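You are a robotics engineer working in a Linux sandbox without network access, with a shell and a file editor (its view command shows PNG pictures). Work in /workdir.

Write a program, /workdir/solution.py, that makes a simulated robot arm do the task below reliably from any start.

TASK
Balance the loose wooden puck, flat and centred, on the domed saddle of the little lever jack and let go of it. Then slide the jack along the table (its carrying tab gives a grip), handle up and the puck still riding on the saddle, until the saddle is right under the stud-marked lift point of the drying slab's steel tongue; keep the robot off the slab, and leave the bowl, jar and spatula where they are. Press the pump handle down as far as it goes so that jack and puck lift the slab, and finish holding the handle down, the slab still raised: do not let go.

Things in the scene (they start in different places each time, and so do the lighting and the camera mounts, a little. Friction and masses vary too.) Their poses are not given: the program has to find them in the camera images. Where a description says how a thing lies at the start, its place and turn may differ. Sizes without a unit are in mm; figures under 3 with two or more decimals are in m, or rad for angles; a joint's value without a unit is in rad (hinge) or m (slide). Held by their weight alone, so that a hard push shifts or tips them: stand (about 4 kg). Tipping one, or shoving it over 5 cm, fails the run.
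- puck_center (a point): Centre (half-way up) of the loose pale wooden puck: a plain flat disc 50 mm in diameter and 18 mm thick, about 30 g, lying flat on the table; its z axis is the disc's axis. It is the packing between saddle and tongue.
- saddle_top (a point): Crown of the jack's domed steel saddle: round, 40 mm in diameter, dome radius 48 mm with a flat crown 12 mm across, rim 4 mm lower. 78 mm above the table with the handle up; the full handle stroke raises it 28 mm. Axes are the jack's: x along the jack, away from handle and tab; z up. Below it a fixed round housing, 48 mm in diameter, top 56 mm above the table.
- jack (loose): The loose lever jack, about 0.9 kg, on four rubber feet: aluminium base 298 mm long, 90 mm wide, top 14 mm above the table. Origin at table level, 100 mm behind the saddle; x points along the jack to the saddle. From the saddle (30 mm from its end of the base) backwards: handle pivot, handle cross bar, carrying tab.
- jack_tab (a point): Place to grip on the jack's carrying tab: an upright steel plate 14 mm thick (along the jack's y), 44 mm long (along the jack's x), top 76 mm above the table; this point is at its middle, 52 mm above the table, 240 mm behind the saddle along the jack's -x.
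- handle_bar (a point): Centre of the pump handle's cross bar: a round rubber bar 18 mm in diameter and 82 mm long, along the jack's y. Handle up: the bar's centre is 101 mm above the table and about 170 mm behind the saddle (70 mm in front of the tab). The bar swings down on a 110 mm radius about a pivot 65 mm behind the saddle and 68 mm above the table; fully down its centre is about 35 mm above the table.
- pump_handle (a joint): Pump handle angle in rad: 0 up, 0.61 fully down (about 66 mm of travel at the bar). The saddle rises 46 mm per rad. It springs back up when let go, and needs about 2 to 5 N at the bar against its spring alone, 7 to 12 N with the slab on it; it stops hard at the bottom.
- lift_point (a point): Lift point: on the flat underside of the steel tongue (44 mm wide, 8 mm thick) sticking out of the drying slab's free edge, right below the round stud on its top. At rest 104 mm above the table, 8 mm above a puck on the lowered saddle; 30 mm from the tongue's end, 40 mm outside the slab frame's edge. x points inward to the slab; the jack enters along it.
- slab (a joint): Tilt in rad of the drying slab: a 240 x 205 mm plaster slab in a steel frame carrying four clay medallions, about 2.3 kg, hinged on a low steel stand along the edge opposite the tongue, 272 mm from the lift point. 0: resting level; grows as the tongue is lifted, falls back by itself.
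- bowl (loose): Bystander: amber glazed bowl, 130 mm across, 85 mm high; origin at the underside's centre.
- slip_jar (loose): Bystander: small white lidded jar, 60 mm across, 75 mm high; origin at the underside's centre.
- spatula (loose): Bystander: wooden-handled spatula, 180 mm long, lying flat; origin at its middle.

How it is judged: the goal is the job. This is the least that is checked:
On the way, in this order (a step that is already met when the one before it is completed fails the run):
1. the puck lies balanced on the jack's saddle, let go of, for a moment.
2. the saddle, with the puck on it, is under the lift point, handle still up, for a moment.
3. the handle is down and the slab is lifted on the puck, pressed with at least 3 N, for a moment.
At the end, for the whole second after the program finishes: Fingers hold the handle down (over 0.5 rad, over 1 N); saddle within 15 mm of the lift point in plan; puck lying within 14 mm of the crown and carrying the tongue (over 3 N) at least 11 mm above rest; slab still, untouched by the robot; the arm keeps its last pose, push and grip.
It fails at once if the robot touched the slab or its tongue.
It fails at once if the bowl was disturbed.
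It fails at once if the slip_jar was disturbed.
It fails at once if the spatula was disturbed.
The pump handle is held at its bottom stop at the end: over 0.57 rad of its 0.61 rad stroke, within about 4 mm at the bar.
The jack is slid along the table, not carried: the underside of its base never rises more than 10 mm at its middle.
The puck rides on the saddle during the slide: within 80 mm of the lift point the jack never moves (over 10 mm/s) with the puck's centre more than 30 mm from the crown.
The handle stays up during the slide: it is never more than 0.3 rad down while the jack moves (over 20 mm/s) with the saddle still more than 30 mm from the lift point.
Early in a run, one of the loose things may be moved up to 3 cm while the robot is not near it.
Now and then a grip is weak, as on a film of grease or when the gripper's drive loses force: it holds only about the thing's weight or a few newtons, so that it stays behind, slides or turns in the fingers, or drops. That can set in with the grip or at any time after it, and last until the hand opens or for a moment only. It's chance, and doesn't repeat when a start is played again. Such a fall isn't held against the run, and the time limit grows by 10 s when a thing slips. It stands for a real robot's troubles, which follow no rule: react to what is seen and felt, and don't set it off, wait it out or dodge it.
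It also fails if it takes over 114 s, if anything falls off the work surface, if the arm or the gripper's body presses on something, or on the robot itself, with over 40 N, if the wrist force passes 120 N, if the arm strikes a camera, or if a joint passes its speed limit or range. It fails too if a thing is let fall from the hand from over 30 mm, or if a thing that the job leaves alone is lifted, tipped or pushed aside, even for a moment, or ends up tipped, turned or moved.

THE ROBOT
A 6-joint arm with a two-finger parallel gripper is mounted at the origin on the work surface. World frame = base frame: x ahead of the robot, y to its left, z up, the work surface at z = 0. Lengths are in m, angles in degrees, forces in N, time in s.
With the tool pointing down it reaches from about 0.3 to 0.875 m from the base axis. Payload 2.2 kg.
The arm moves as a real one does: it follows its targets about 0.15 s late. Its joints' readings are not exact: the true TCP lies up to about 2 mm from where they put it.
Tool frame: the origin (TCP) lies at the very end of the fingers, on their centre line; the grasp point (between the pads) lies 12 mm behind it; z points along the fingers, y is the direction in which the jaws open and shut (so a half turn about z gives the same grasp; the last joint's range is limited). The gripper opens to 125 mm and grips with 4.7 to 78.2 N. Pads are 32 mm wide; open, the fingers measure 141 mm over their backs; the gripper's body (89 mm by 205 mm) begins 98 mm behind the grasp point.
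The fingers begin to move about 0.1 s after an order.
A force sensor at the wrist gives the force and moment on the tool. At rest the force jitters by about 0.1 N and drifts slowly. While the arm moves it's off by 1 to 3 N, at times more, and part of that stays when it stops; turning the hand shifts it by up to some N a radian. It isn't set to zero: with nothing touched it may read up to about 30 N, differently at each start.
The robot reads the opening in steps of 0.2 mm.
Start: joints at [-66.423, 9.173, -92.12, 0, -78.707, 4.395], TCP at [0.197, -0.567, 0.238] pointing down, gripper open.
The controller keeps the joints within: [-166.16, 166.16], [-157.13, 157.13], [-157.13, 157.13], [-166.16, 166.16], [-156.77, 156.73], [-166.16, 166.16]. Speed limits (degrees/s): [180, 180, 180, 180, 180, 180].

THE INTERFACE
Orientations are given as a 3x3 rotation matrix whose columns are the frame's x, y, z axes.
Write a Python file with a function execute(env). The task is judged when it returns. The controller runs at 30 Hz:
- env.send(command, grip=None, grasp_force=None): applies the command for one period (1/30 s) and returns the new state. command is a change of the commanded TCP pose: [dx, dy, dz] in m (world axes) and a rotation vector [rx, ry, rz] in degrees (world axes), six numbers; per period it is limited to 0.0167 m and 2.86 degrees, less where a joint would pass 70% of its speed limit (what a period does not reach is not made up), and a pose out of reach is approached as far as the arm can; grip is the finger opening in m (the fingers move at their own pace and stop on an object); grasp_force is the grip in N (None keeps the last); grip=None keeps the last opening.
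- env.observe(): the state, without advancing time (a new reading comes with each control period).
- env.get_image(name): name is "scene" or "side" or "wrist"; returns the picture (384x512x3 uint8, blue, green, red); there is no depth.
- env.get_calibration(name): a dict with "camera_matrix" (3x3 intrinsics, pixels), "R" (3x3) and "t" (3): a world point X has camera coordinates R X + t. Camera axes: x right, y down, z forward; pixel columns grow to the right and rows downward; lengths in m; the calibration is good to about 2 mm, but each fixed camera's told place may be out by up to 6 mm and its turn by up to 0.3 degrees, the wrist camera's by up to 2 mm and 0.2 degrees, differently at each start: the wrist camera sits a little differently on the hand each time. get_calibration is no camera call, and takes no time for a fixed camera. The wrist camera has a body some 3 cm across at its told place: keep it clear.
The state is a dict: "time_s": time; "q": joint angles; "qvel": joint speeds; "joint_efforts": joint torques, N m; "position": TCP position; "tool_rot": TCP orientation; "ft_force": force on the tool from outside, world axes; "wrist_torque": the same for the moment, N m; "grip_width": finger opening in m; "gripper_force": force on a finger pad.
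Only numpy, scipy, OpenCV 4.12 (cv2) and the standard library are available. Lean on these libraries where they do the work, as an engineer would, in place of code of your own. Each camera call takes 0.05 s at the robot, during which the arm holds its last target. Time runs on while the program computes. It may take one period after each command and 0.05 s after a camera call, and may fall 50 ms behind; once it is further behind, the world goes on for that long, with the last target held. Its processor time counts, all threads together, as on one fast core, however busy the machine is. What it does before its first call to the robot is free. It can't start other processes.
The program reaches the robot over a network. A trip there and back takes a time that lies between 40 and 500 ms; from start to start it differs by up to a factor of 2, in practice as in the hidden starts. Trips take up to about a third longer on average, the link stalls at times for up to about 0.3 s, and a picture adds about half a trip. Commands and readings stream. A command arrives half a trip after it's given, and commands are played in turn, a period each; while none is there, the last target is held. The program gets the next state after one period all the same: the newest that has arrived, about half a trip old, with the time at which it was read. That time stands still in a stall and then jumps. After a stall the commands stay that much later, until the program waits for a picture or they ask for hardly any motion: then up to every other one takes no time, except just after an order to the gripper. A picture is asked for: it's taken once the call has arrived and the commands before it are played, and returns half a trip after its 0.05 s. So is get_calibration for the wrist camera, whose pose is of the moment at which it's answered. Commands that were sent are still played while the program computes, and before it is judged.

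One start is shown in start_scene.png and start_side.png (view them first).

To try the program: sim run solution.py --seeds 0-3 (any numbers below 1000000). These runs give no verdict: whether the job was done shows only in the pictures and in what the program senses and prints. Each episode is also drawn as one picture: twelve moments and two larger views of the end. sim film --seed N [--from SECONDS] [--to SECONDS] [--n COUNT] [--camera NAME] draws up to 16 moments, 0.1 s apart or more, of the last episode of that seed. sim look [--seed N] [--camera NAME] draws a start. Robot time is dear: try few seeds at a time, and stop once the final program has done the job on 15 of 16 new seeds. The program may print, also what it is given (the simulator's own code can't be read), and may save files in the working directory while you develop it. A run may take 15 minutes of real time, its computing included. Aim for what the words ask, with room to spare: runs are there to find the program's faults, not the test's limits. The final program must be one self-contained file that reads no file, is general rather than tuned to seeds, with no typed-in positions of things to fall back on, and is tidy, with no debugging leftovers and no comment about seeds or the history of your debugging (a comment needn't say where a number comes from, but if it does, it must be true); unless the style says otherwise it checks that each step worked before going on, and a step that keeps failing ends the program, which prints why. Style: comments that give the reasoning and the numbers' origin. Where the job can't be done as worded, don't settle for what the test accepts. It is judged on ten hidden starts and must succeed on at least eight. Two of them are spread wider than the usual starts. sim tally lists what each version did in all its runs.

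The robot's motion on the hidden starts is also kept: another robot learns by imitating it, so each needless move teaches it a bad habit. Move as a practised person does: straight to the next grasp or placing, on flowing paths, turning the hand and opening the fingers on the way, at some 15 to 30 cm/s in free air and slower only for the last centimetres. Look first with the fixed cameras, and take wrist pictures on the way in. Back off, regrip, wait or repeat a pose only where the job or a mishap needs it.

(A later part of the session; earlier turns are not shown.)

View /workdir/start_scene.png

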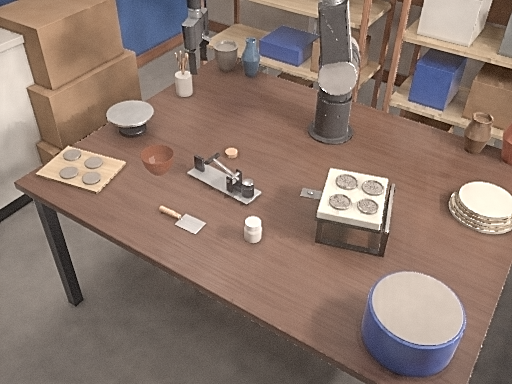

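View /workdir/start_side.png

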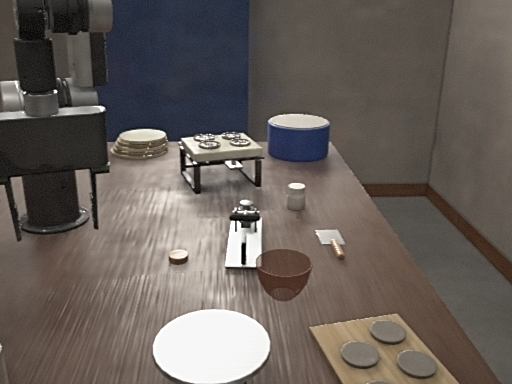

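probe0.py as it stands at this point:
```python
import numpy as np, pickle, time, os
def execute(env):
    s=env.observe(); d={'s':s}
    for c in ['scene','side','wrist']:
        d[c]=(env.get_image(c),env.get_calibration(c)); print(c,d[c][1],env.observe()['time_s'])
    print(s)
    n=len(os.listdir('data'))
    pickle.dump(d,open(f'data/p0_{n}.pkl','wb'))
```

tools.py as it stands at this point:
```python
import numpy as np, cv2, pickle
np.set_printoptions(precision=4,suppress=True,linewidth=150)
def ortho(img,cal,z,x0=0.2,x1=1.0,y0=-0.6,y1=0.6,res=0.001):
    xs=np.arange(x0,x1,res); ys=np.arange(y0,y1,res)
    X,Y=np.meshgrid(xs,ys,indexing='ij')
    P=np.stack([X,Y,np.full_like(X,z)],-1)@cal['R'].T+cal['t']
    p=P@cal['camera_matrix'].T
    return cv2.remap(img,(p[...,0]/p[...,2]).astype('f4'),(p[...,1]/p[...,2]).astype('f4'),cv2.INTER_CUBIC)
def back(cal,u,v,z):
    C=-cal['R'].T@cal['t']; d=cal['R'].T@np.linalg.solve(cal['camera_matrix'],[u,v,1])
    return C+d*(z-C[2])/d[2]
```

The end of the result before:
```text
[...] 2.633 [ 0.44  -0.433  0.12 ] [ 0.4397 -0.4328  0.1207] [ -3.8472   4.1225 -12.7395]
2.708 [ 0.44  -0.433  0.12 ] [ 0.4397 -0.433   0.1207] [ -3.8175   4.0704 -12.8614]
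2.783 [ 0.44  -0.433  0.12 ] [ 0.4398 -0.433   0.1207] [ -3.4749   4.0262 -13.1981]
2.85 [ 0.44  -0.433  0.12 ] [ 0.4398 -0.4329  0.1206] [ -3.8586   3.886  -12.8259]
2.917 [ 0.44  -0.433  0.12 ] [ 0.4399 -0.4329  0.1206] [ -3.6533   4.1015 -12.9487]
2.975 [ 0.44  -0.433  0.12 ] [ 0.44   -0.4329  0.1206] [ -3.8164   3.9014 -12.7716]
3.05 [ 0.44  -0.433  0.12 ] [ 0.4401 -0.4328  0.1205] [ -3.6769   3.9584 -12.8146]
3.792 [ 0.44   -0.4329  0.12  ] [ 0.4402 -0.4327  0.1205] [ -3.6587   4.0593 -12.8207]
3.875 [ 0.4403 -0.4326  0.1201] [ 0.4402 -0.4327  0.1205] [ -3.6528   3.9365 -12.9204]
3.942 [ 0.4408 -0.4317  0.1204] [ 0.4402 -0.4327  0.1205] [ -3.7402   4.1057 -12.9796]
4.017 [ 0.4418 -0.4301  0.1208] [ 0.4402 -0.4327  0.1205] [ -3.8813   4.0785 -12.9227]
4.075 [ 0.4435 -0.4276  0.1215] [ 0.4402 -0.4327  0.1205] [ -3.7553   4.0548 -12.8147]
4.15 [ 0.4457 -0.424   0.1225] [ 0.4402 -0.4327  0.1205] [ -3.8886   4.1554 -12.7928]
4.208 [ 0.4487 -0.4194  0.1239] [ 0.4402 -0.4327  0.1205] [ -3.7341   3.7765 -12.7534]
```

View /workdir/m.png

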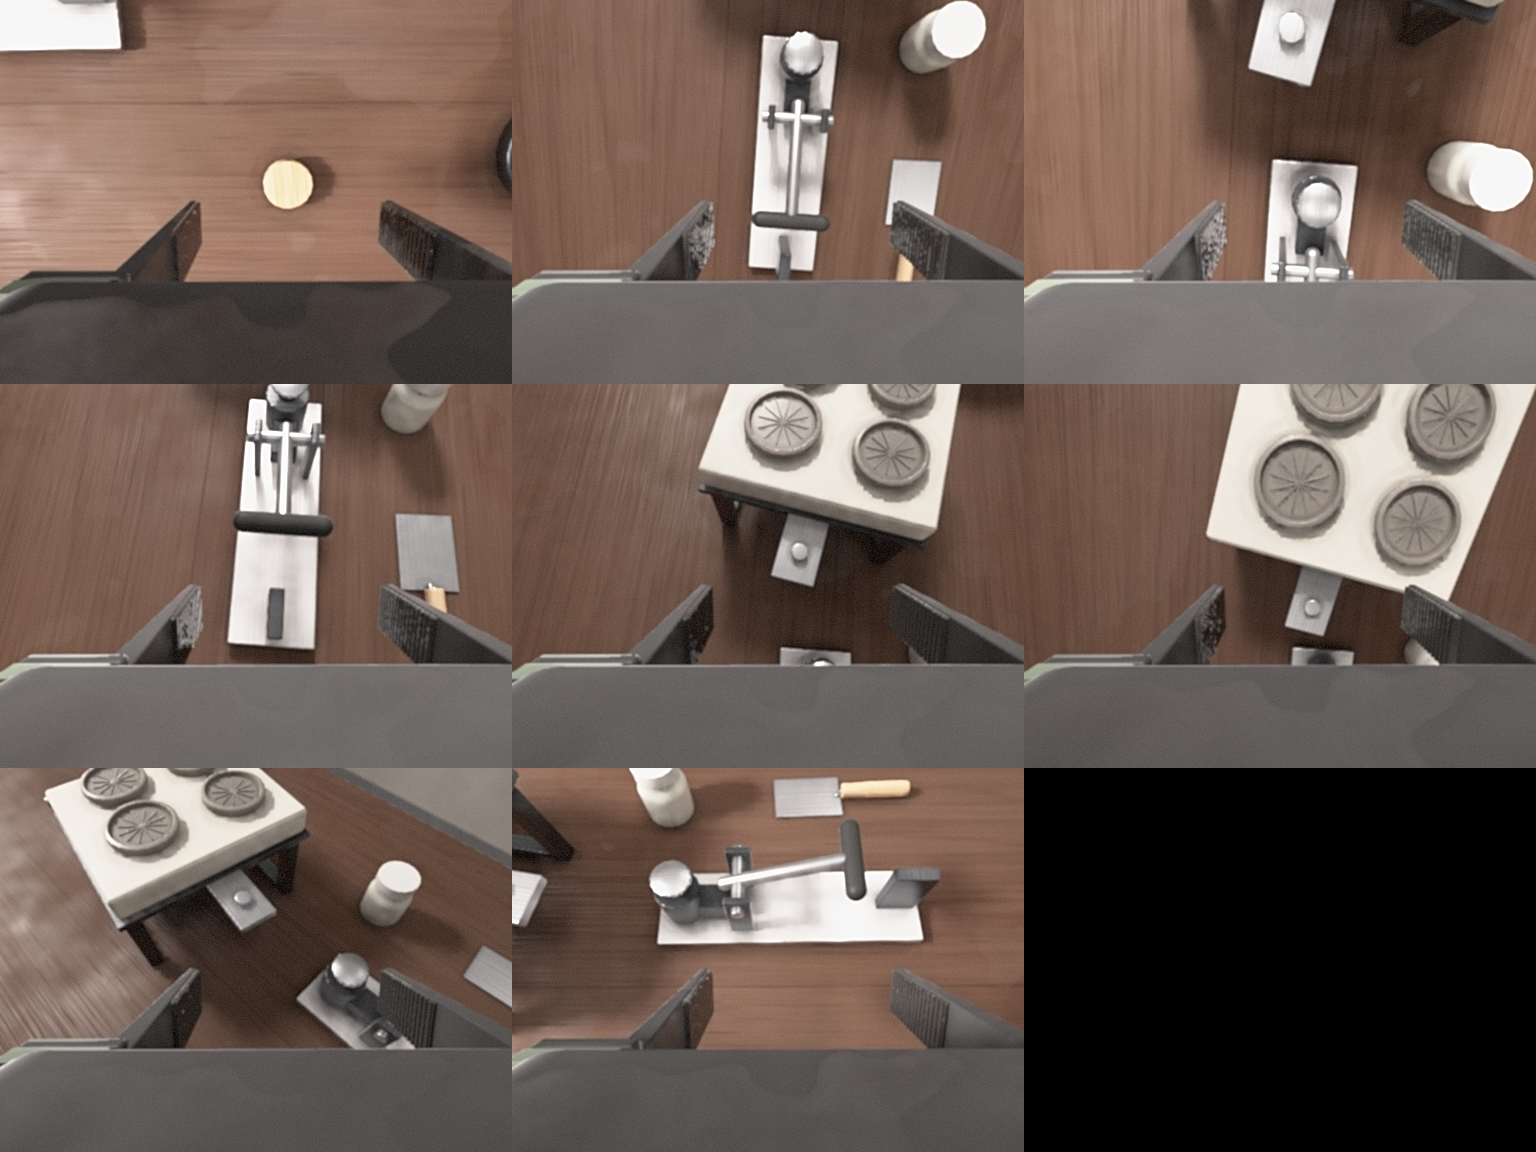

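```bash
cd /workdir; cat > probe0.py <<'E'
import numpy as np, pickle, os
def execute(env):
    s=env.observe(); d={'s':s}
    for c in ['scene','side']:
        d[c]=(env.get_image(c),env.get_calibration(c))
    tag=int(abs(d['scene'][1]['t'][0])*1e7)
    print(tag,env.observe()['time_s'],s['position'])
    pickle.dump(d,open(f'data/s_{tag}.pkl','wb'))
E
sim run probe0.py --seeds 0-23 | grep -v -e peaks -e printed | paste - - ; python3 -c "
from tools import *
import glob
fs=sorted(glob.glob('data/s_*.pkl'))
D=[pickle.load(open(f,'rb')) for f in fs]
im=[ortho(*d['scene'],0.014,0.1,1.05,-0.75,0.7,0.0036) for d in D]
cv2.imwrite('m.png',np.vstack([np.hstack(im[i:i+4]) for i in range(0,24,4)]))
im=[d['side'][0][100:,100:] for d in D]
cv2.imwrite('m2.png',np.vstack([np.hstack(im[i:i+4]) for i in range(0,24,4)]))
"
```

View /workdir/m.png

View /workdir/m2.png

```text
seed 0: ran (2.16 s)	    2891532 0.725 [ 0.19581218 -0.56121348  0.2294143 ]
seed 1: ran (2.09 s)	    2817980 0.6833 [ 0.19581082 -0.56119959  0.22938908]
seed 2: ran (2.08 s)	    3075824 0.6667 [ 0.1958321  -0.56118905  0.22939469]
seed 3: ran (1.88 s)	    3139716 0.5083 [ 0.19582389 -0.56120227  0.22938585]
seed 4: ran (1.89 s)	    2684945 0.5083 [ 0.19582719 -0.56119811  0.2293905 ]
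seed 5: ran (1.99 s)	    3275215 0.6 [ 0.1958134  -0.56120636  0.22940352]
seed 6: ran (1.92 s)	    2882243 0.5333 [ 0.19579749 -0.56119526  0.22940403]
seed 7: ran (1.85 s)	    2987321 0.475 [ 0.19579435 -0.5612064   0.22938788]
seed 8: ran (1.91 s)	    3025816 0.5333 [ 0.19581838 -0.56118573  0.22937597]
seed 9: ran (1.8 s)	    2994256 0.4333 [ 0.19584871 -0.56119391  0.22942126]
seed 10: ran (1.91 s)	    2993068 0.525 [ 0.19582261 -0.5611968   0.22937534]
seed 11: ran (2.02 s)	    2968628 0.625 [ 0.19580875 -0.56119252  0.22938095]
seed 12: ran (1.81 s)	    3266474 0.4417 [ 0.19582306 -0.56119509  0.22938288]
seed 13: ran (1.82 s)	    2745552 0.45 [ 0.19582905 -0.56120083  0.22940151]
seed 14: ran (1.82 s)	    3096274 0.4583 [ 0.19580213 -0.56120088  0.22935995]
seed 15: ran (2.02 s)	    2887389 0.6083 [ 0.1958028  -0.56119215  0.22938457]
seed 16: ran (2.07 s)	    3025102 0.6583 [ 0.19581621 -0.56120645  0.22938775]
seed 17: ran (1.99 s)	    2802939 0.6 [ 0.19582147 -0.56119151  0.22938704]
seed 18: ran (2.03 s)	    2929335 0.6333 [ 0.1958103  -0.56118528  0.22939211]
seed 19: ran (2.04 s)	    2933431 0.625 [ 0.19580183 -0.56119959  0.22939307]
seed 20: ran (1.89 s)	    2924789 0.5167 [ 0.19580367 -0.5611949   0.22939224]
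seed 21: ran (1.88 s)	    2738727 0.5 [ 0.19581964 -0.56120682  0.22940155]
seed 22: ran (1.85 s)	    3089604 0.4833 [ 0.19581849 -0.56119214  0.22938285]
seed 23: ran (2.02 s)	    3058762 0.6167 [ 0.19580859 -0.56119923  0.22939241]
24 run
```

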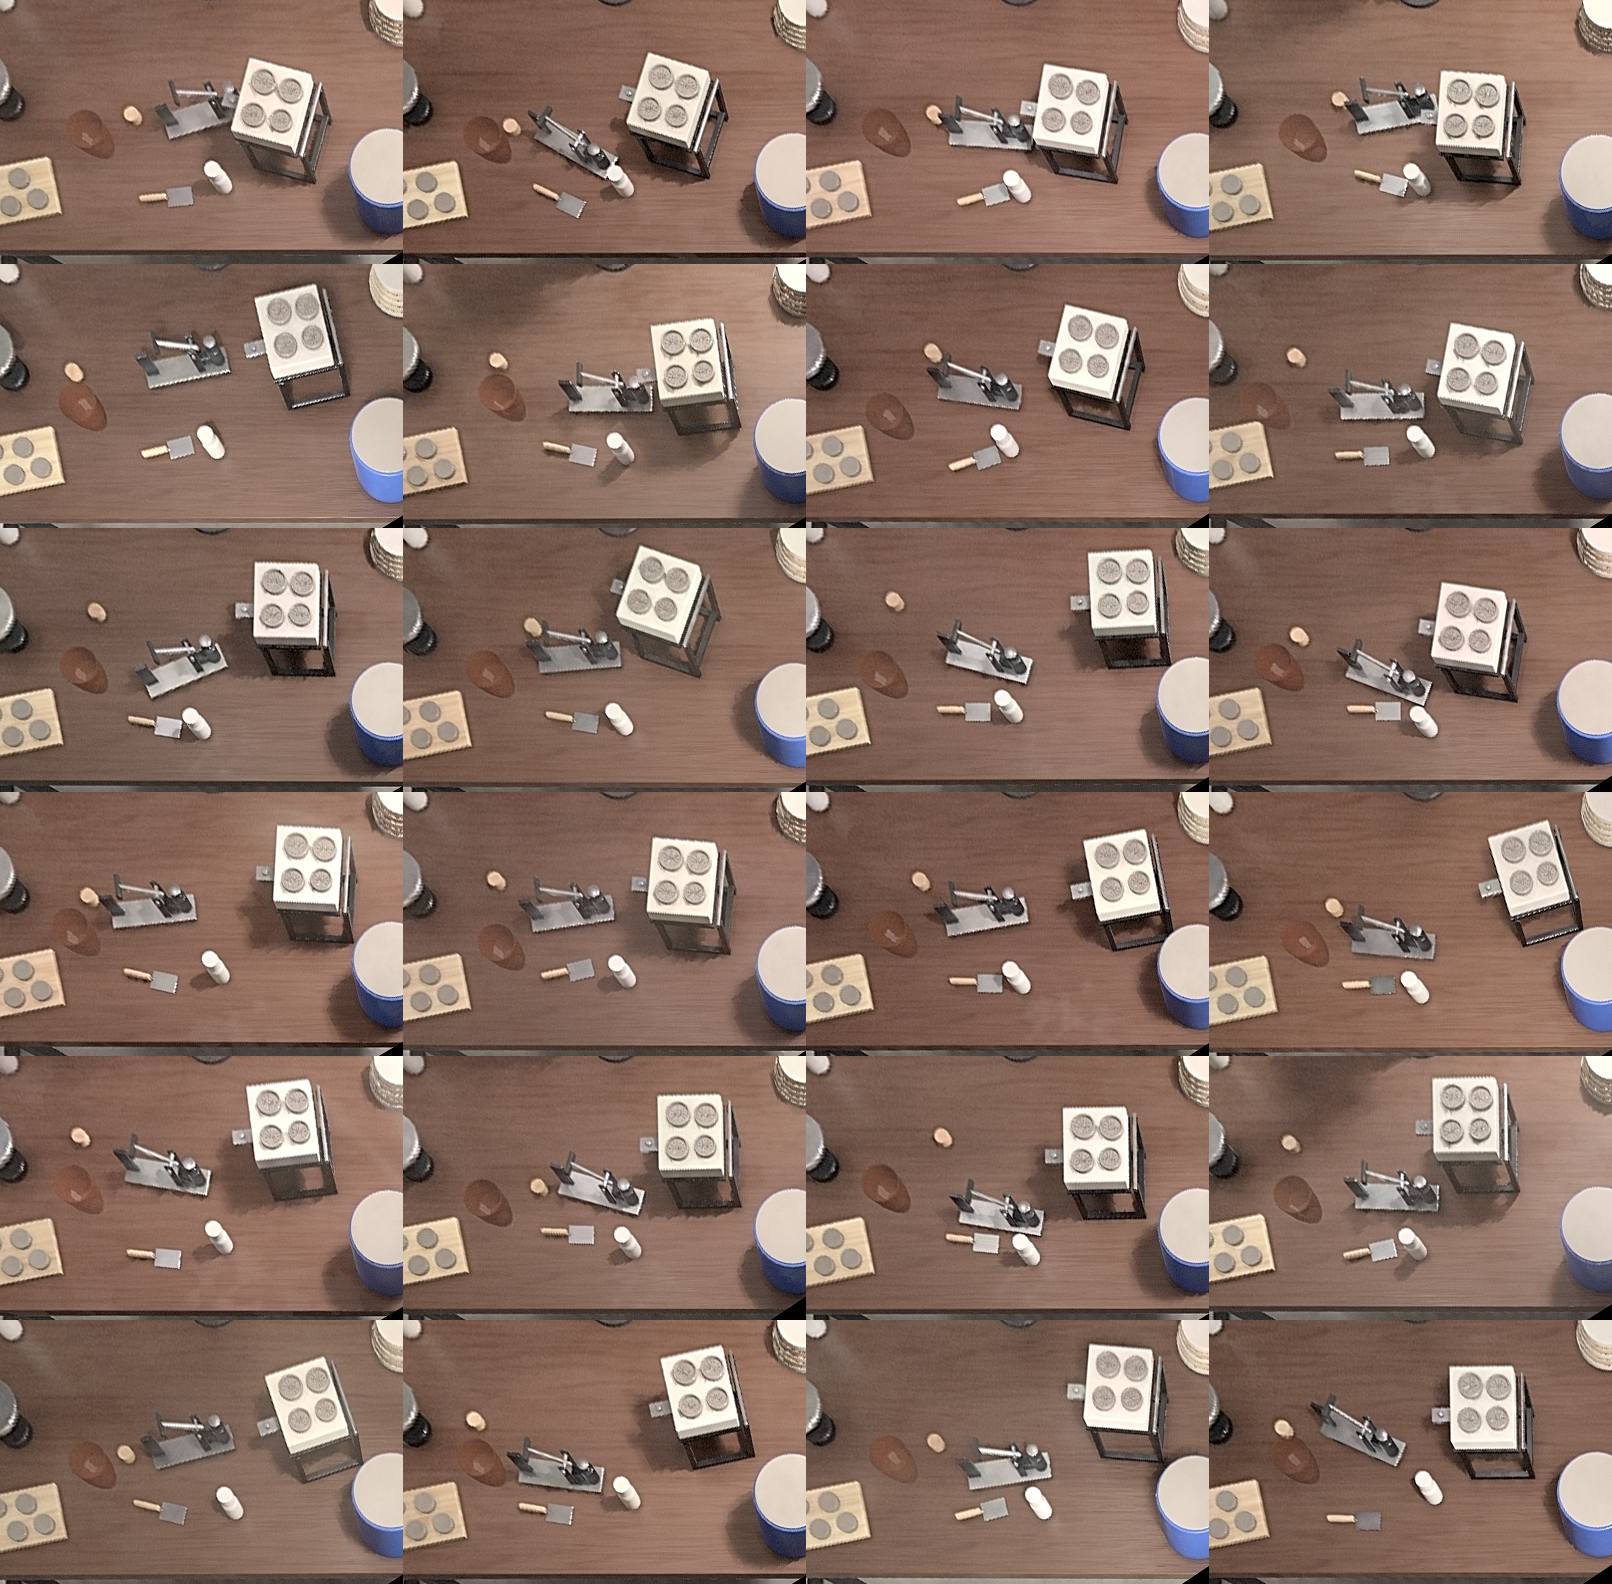

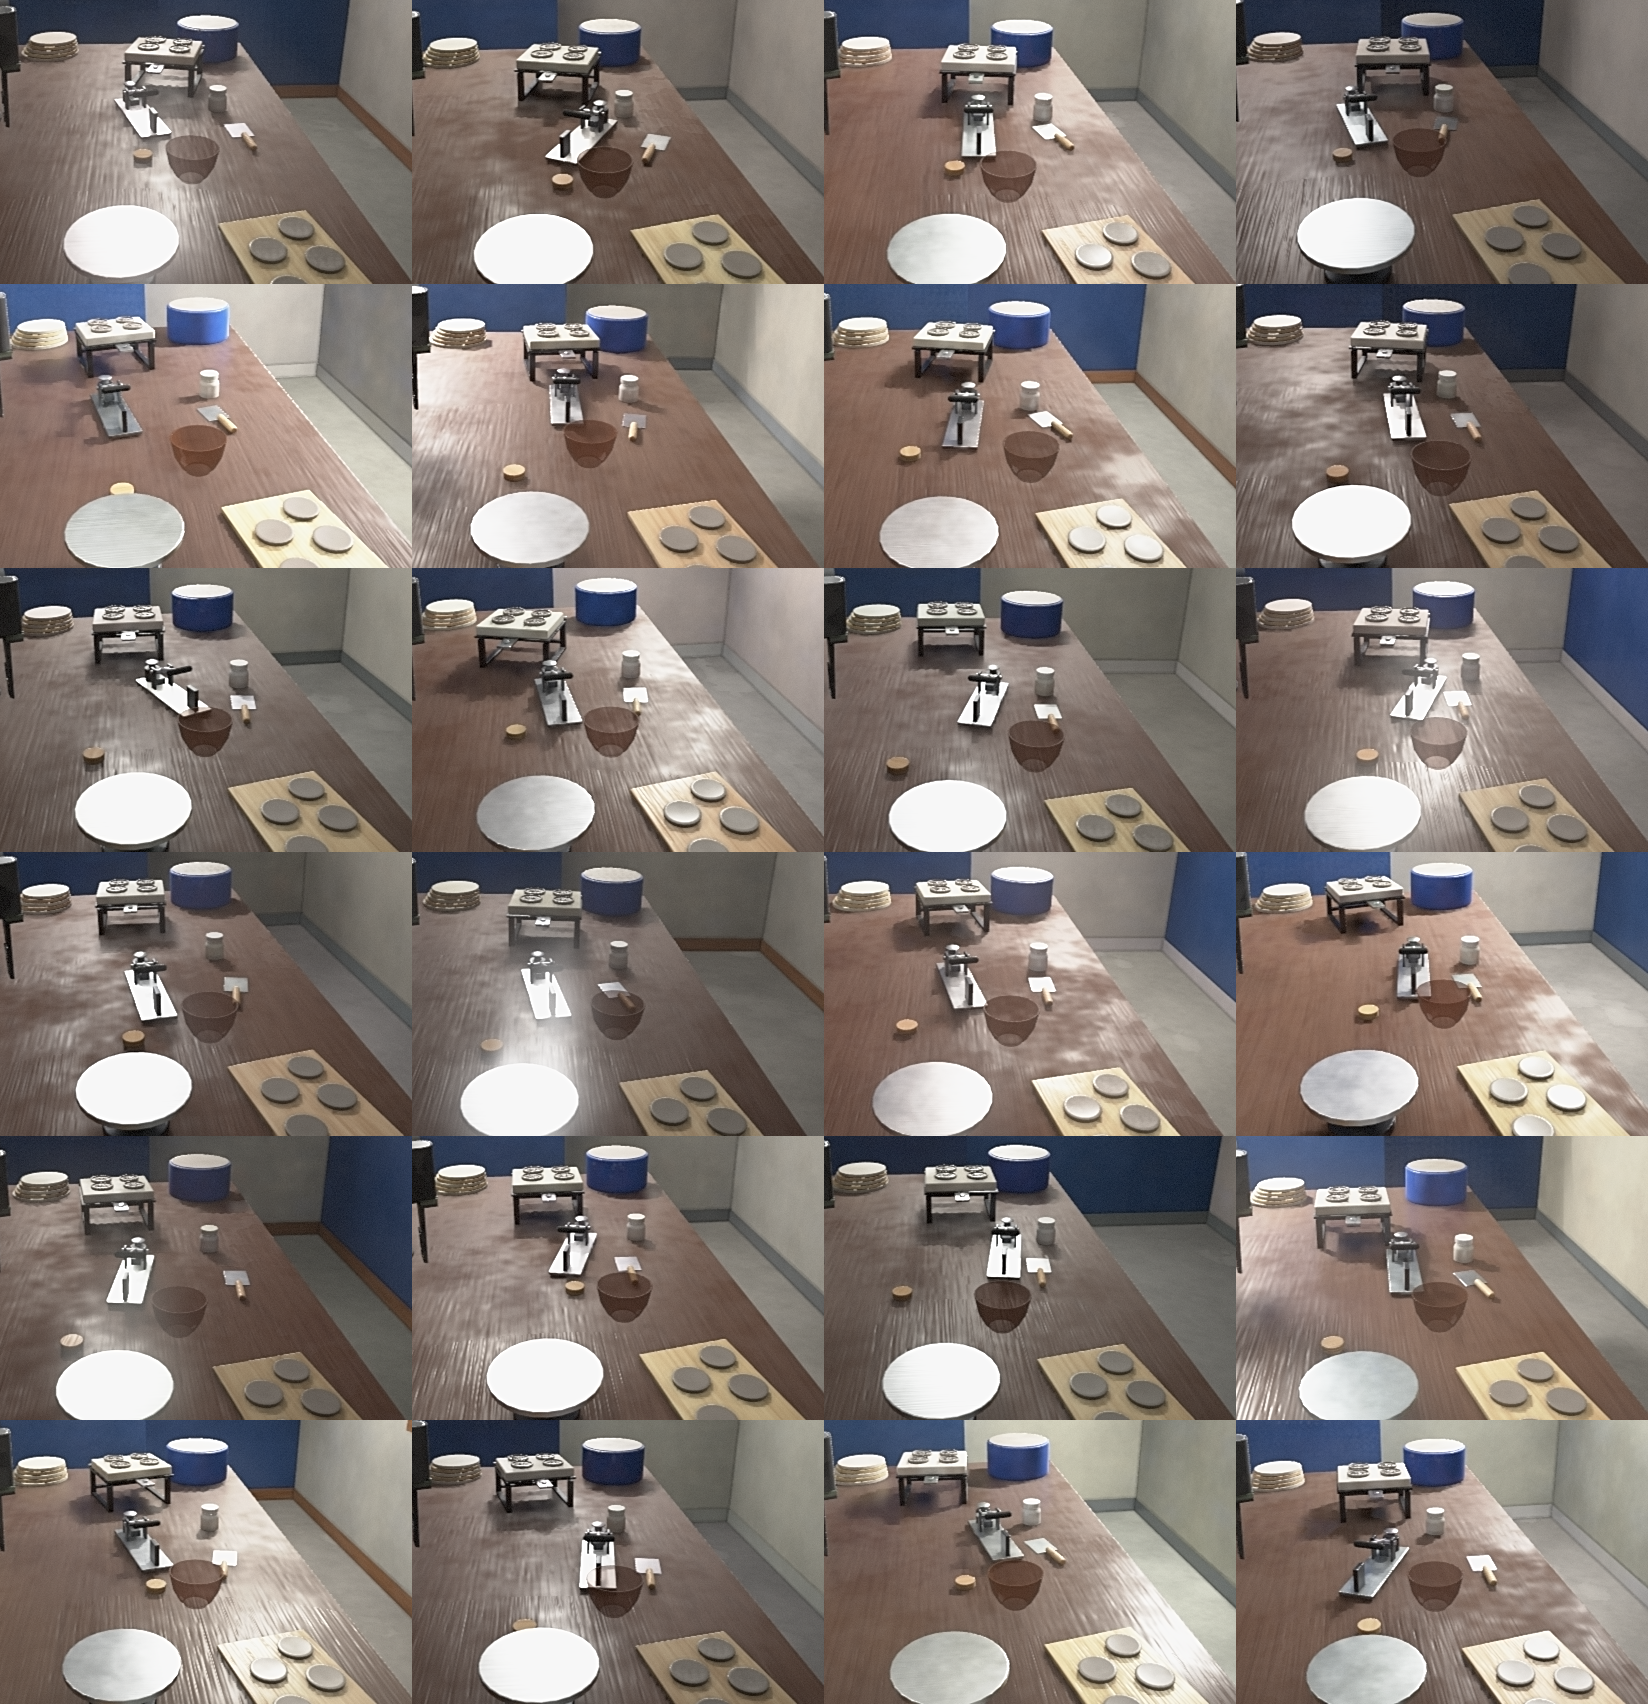

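```bash
cd /workdir; python3 -c "
from tools import *
log,pics=pickle.load(open('data/p1.pkl','rb'))
z=lambda im:cv2.resize(im,None,fx=3,fy=3,interpolation=cv2.INTER_CUBIC)
cv2.imwrite('m.png',np.vstack([z(pics[6][0][:285]),z(pics[7][0][:220])]))
cv2.imwrite('m2.png',np.vstack([z(pics[4][0][:240]),z(pics[5][0][:270])]))
import glob
fs=sorted(glob.glob('data/s_*.pkl'))
D=[pickle.load(open(f,'rb')) for f in fs]
rows=[]
for i in (0,1,9,20):
    im=D[i]['scene'][0][120:280,110:410]; f=im.astype('f4')
    k=np.median(f[...,0]/(f[...,2]+1)); print(k)
    a=f[...,0]-k*f[...,2]; b=((f[...,0]+8)/(f[...,2]+8)-k)/(1-k)
    g=lambda x:cv2.cvtColor(np.clip(x,0,255).astype('u1'),cv2.COLOR_GRAY2BGR)
    rows.append(np.hstack([im,g(a*2.5+30),g(b*180+30)]))
cv2.imwrite('m3.png',cv2.resize(np.vstack(rows),None,fx=2,fy=2,interpolation=cv2.INTER_NEAREST))
"
```

View /workdir/m.png

View /workdir/m2.png

View /workdir/m3.png

```text
0.66459626
0.6296296
0.65909094
0.6831683
```

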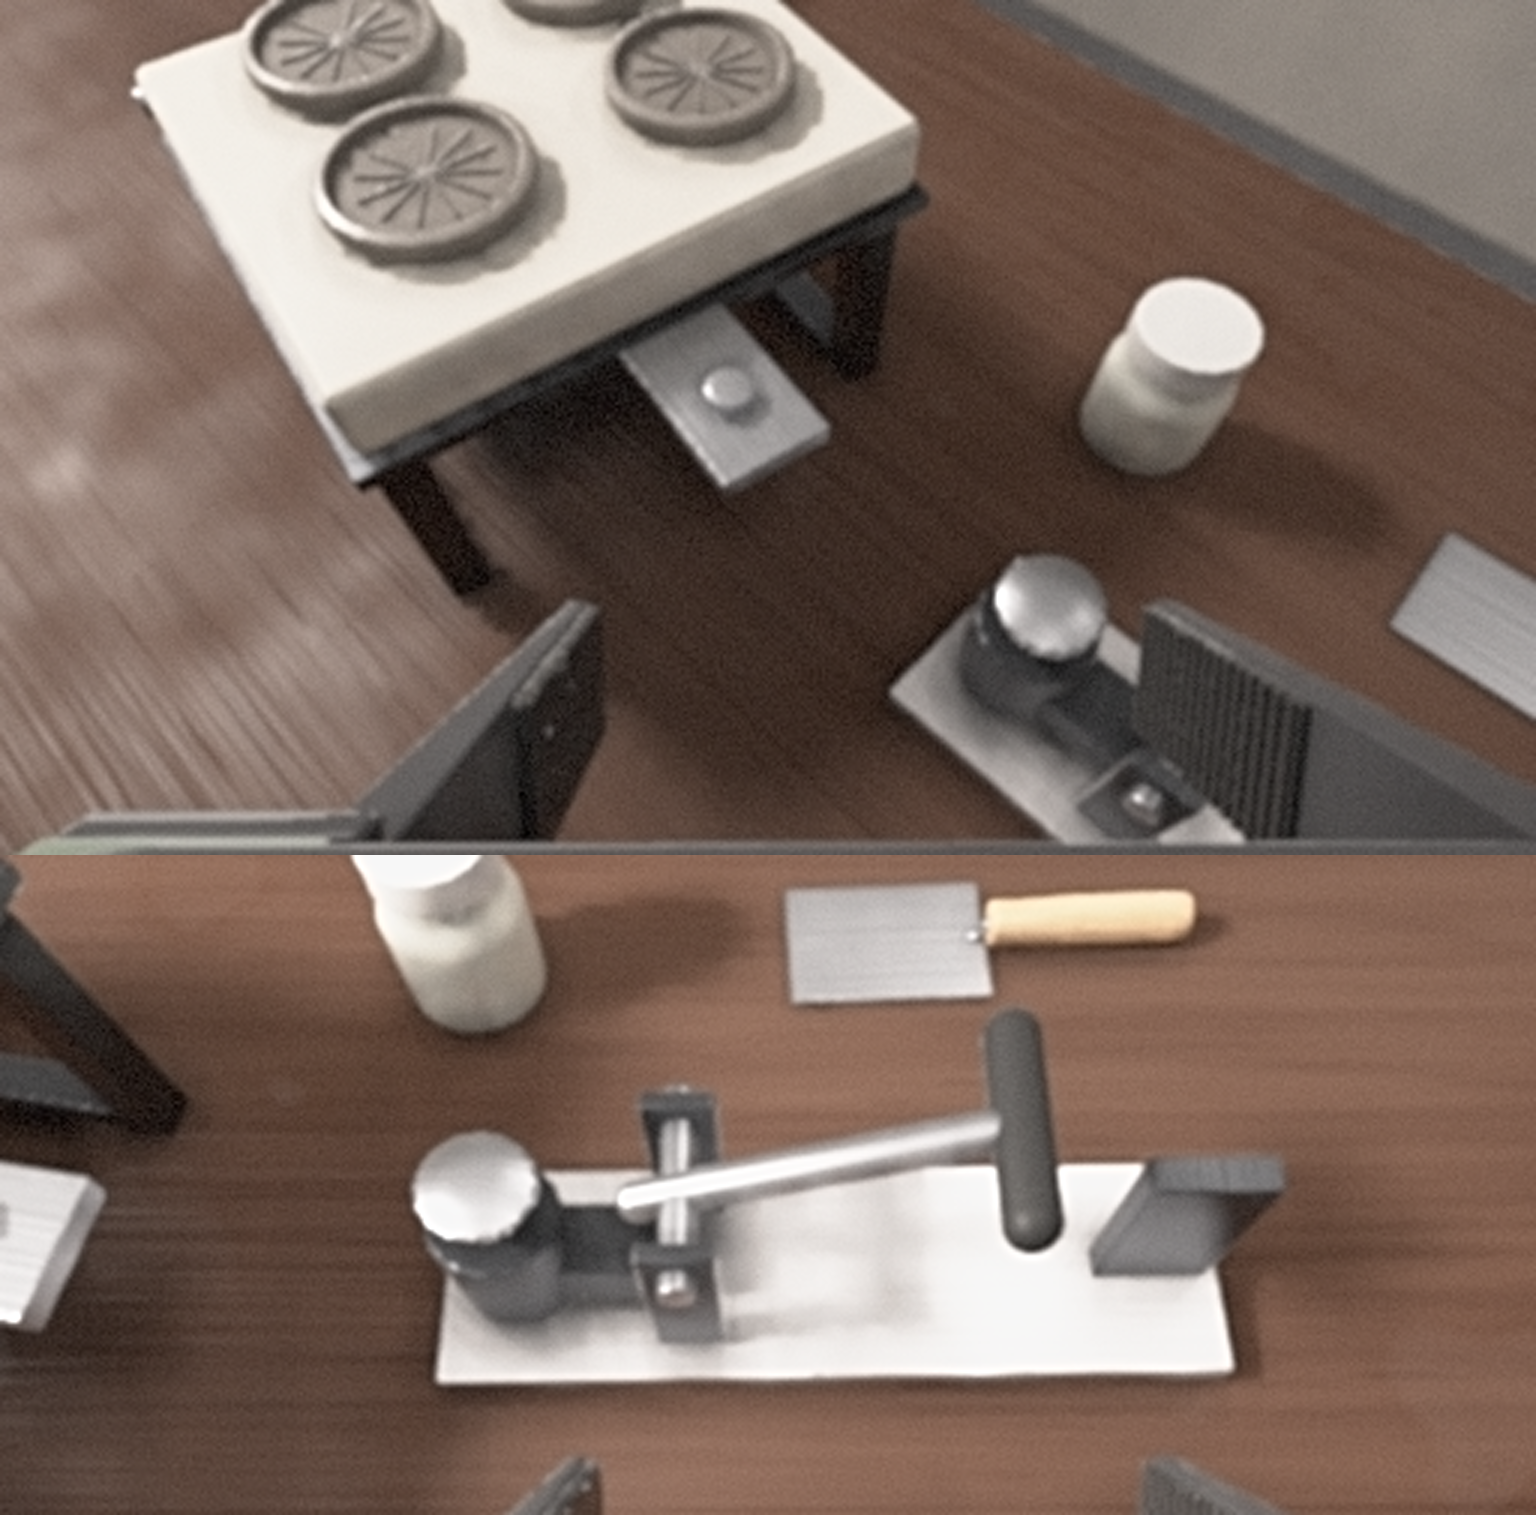

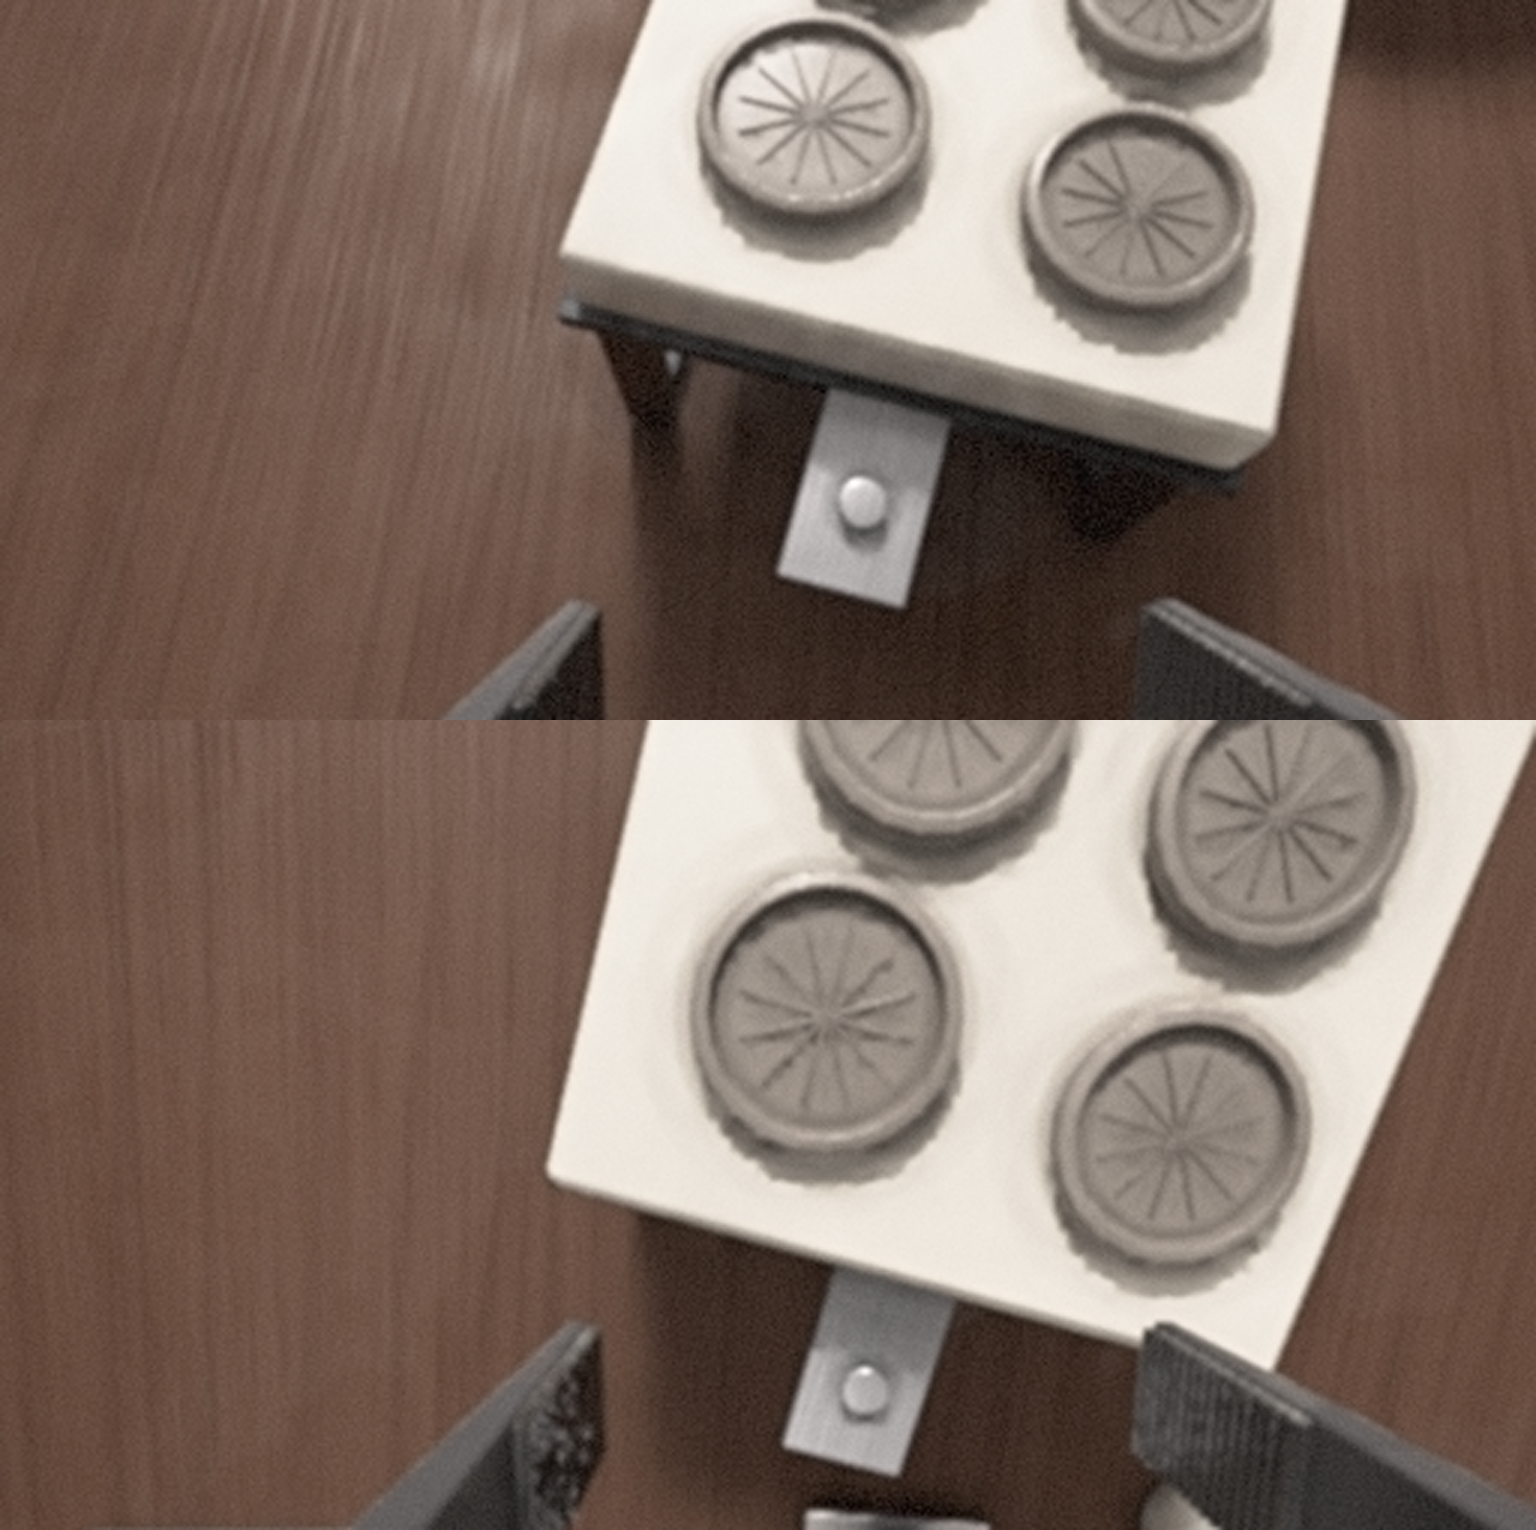

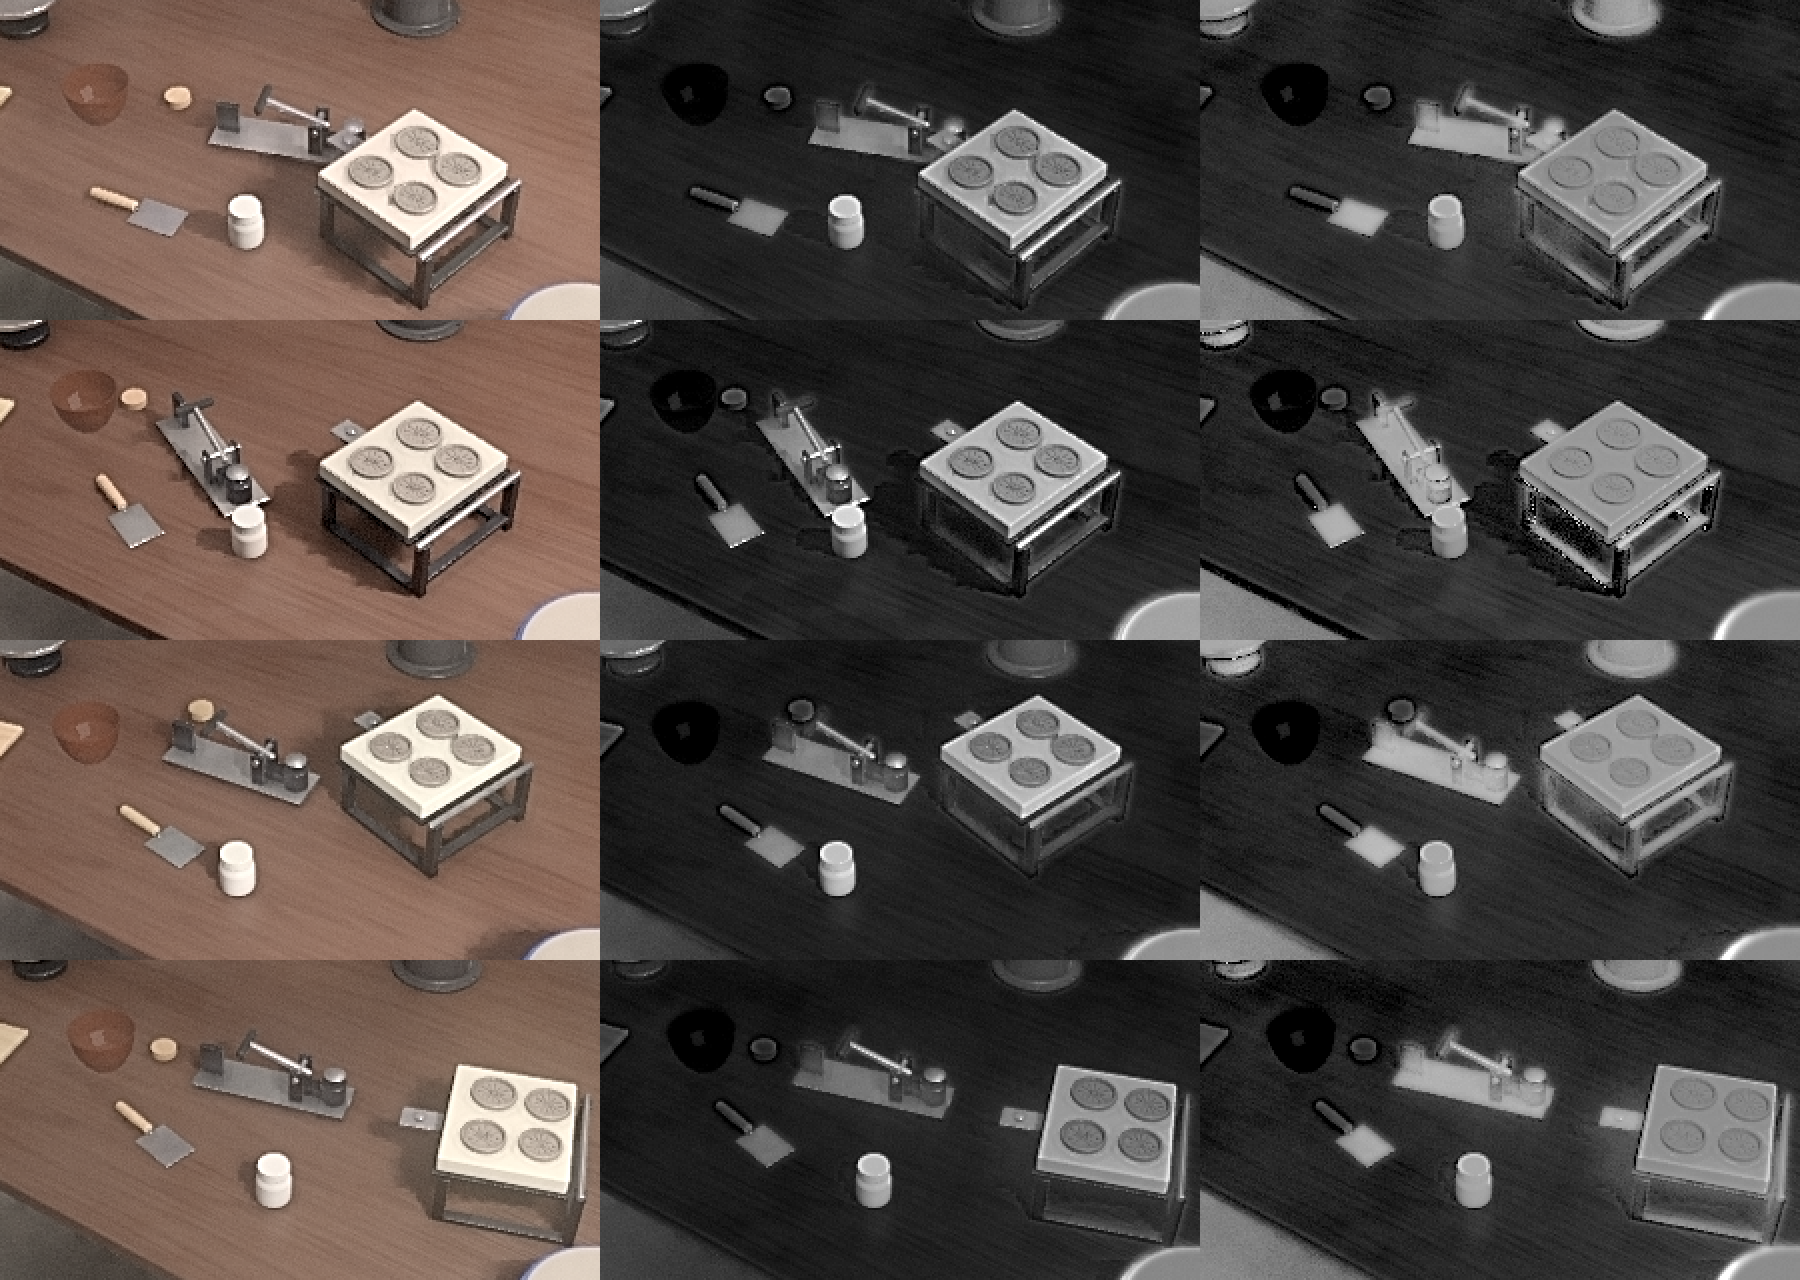

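```bash
cd /workdir; cat > tri.py <<'E'
from tools import *
log,pics=pickle.load(open('data/p1.pkl','rb'))
def tri(obs):
    A=np.zeros((3,3));b=np.zeros(3);L=[]
    for i,u,v in obs:
        cal=pics[i][1];C=-cal['R'].T@cal['t']; d=cal['R'].T@np.linalg.solve(cal['camera_matrix'],[u/3-1/3,v/3-1/3,1]); d/=np.linalg.norm(d)
        M=np.eye(3)-np.outer(d,d);A+=M;b+=M@C;L.append((M,C))
    X=np.linalg.solve(A,b); return X,[round(np.linalg.norm(M@(X-C))*1000,1) for M,C in L]
P=dict(tl=[(6,724,484),(4,777,572),(5,783,726)],tr=[(6,829,426),(4,906,608),(5,900,757)],stud=[(6,728,387),(4,862,500),(5,865,668)],
 sl=[(6,326,410),(4,560,251),(5,547,452)],sr=[(6,919,124),(4,1276,432)],slb=[(6,360,455),(4,570,295)],srb=[(6,913,183),(4,1230,470)],fl=[(6,360,476),(4,559,312)],fr=[(6,929,196),(4,1245,478)],leg=[(6,468,592),(4,645,428)],legr=[(6,850,380),(4,1090,538)])
X={k:tri(v) for k,v in P.items()}
y=X['sl'][0]-X['sr'][0];y[2]=0;y/=np.linalg.norm(y);x=np.array([y[1],-y[0],0]);R=np.array([x,y,[0,0,1]]);o=X['stud'][0]*[1,1,0]
print(o,np.degrees(np.arctan2(x[1],x[0])))
for k,(p,r) in X.items(): print(k,R@(p-o)*1000,r)
print('far',R@(back(pics[6][1],137/3,72/3,X['sl'][0][2])-o))
c=pics[7][1]
for n,u,v,z in [('b0',437,529,.014),('b1',1234,515,.014),('far',1140,309,.014),('sad',475,330,.074),('bar0',1012,180,.101),('bar1',1032,370,.101),('tab',1153,304,.076),('tab',1284,336,.076),('ch',636,392,.082),('ch',712,392,.082),('chb',657,485,.014),('chb',722,485,.014),
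 ('sp',785,33,0),('sp',792,148,0),('sp',992,140,0),('sp',977,27,0),('h',990,65,.01),('h',1196,57,.01)]: print(n,back(c,u/3-1/3,v/3-1/3,z)*1000)
E
python3 tri.py
```

```text
[0.5828 0.1147 0.    ] 80.5630230306142
tl [-30.3951  22.2013 111.6261] [np.float64(1.8), np.float64(0.3), np.float64(1.6)]
tr [-31.3044 -22.6038 110.6884] [np.float64(2.6), np.float64(0.8), np.float64(2.0)]
stud [  0.       0.     116.4159] [np.float64(1.6), np.float64(0.4), np.float64(1.6)]
sl [ 50.4554 118.6573 140.0123] [np.float64(1.4), np.float64(1.7), np.float64(1.0)]
sr [  50.4554 -124.4386  135.778 ] [np.float64(0.3), np.float64(0.3)]
slb [ 49.0618 119.28   115.595 ] [np.float64(0.6), np.float64(0.6)]
srb [  44.306  -120.7394  113.9534] [np.float64(0.8), np.float64(0.8)]
fl [ 43.4003 122.6451 112.457 ] [np.float64(0.2), np.float64(0.2)]
fr [  48.4755 -133.8305   98.7387] [np.float64(0.7), np.float64(0.7)]
leg [ 51.3375 111.8788  -3.9432] [np.float64(4.1), np.float64(4.1)]
legr [  55.0215 -112.3765  -16.0143] [np.float64(3.9), np.float64(3.9)]
far [0.2524 0.1149 0.14  ]
b0 [571.2191  16.8929  14.    ]
b1 [ 577.036  -279.5293   14.    ]
far [ 665.863  -255.4188   14.    ]
sad [617.7392 -11.2481  74.    ]
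bar0 [ 653.7033 -181.2864  101.    ]
bar1 [ 587.6323 -181.7315  101.    ]
tab [ 626.3695 -231.0901   76.    ]
tab [ 614.5156 -271.5848   76.    ]
ch [590.9108 -65.8248  82.    ]
ch [590.9329 -89.103   82.    ]
chb [588.9455 -63.9472  14.    ]
chb [588.9675 -88.438   14.    ]
sp [ 825.7286 -112.933     0.    ]
sp [ 758.714  -115.9043    0.    ]
sp [ 763.2663 -206.057     0.    ]
sp [ 829.5205 -203.786     0.    ]
h [ 795.8722 -205.2579   10.    ]
h [ 800.6175 -298.8982   10.    ]
```

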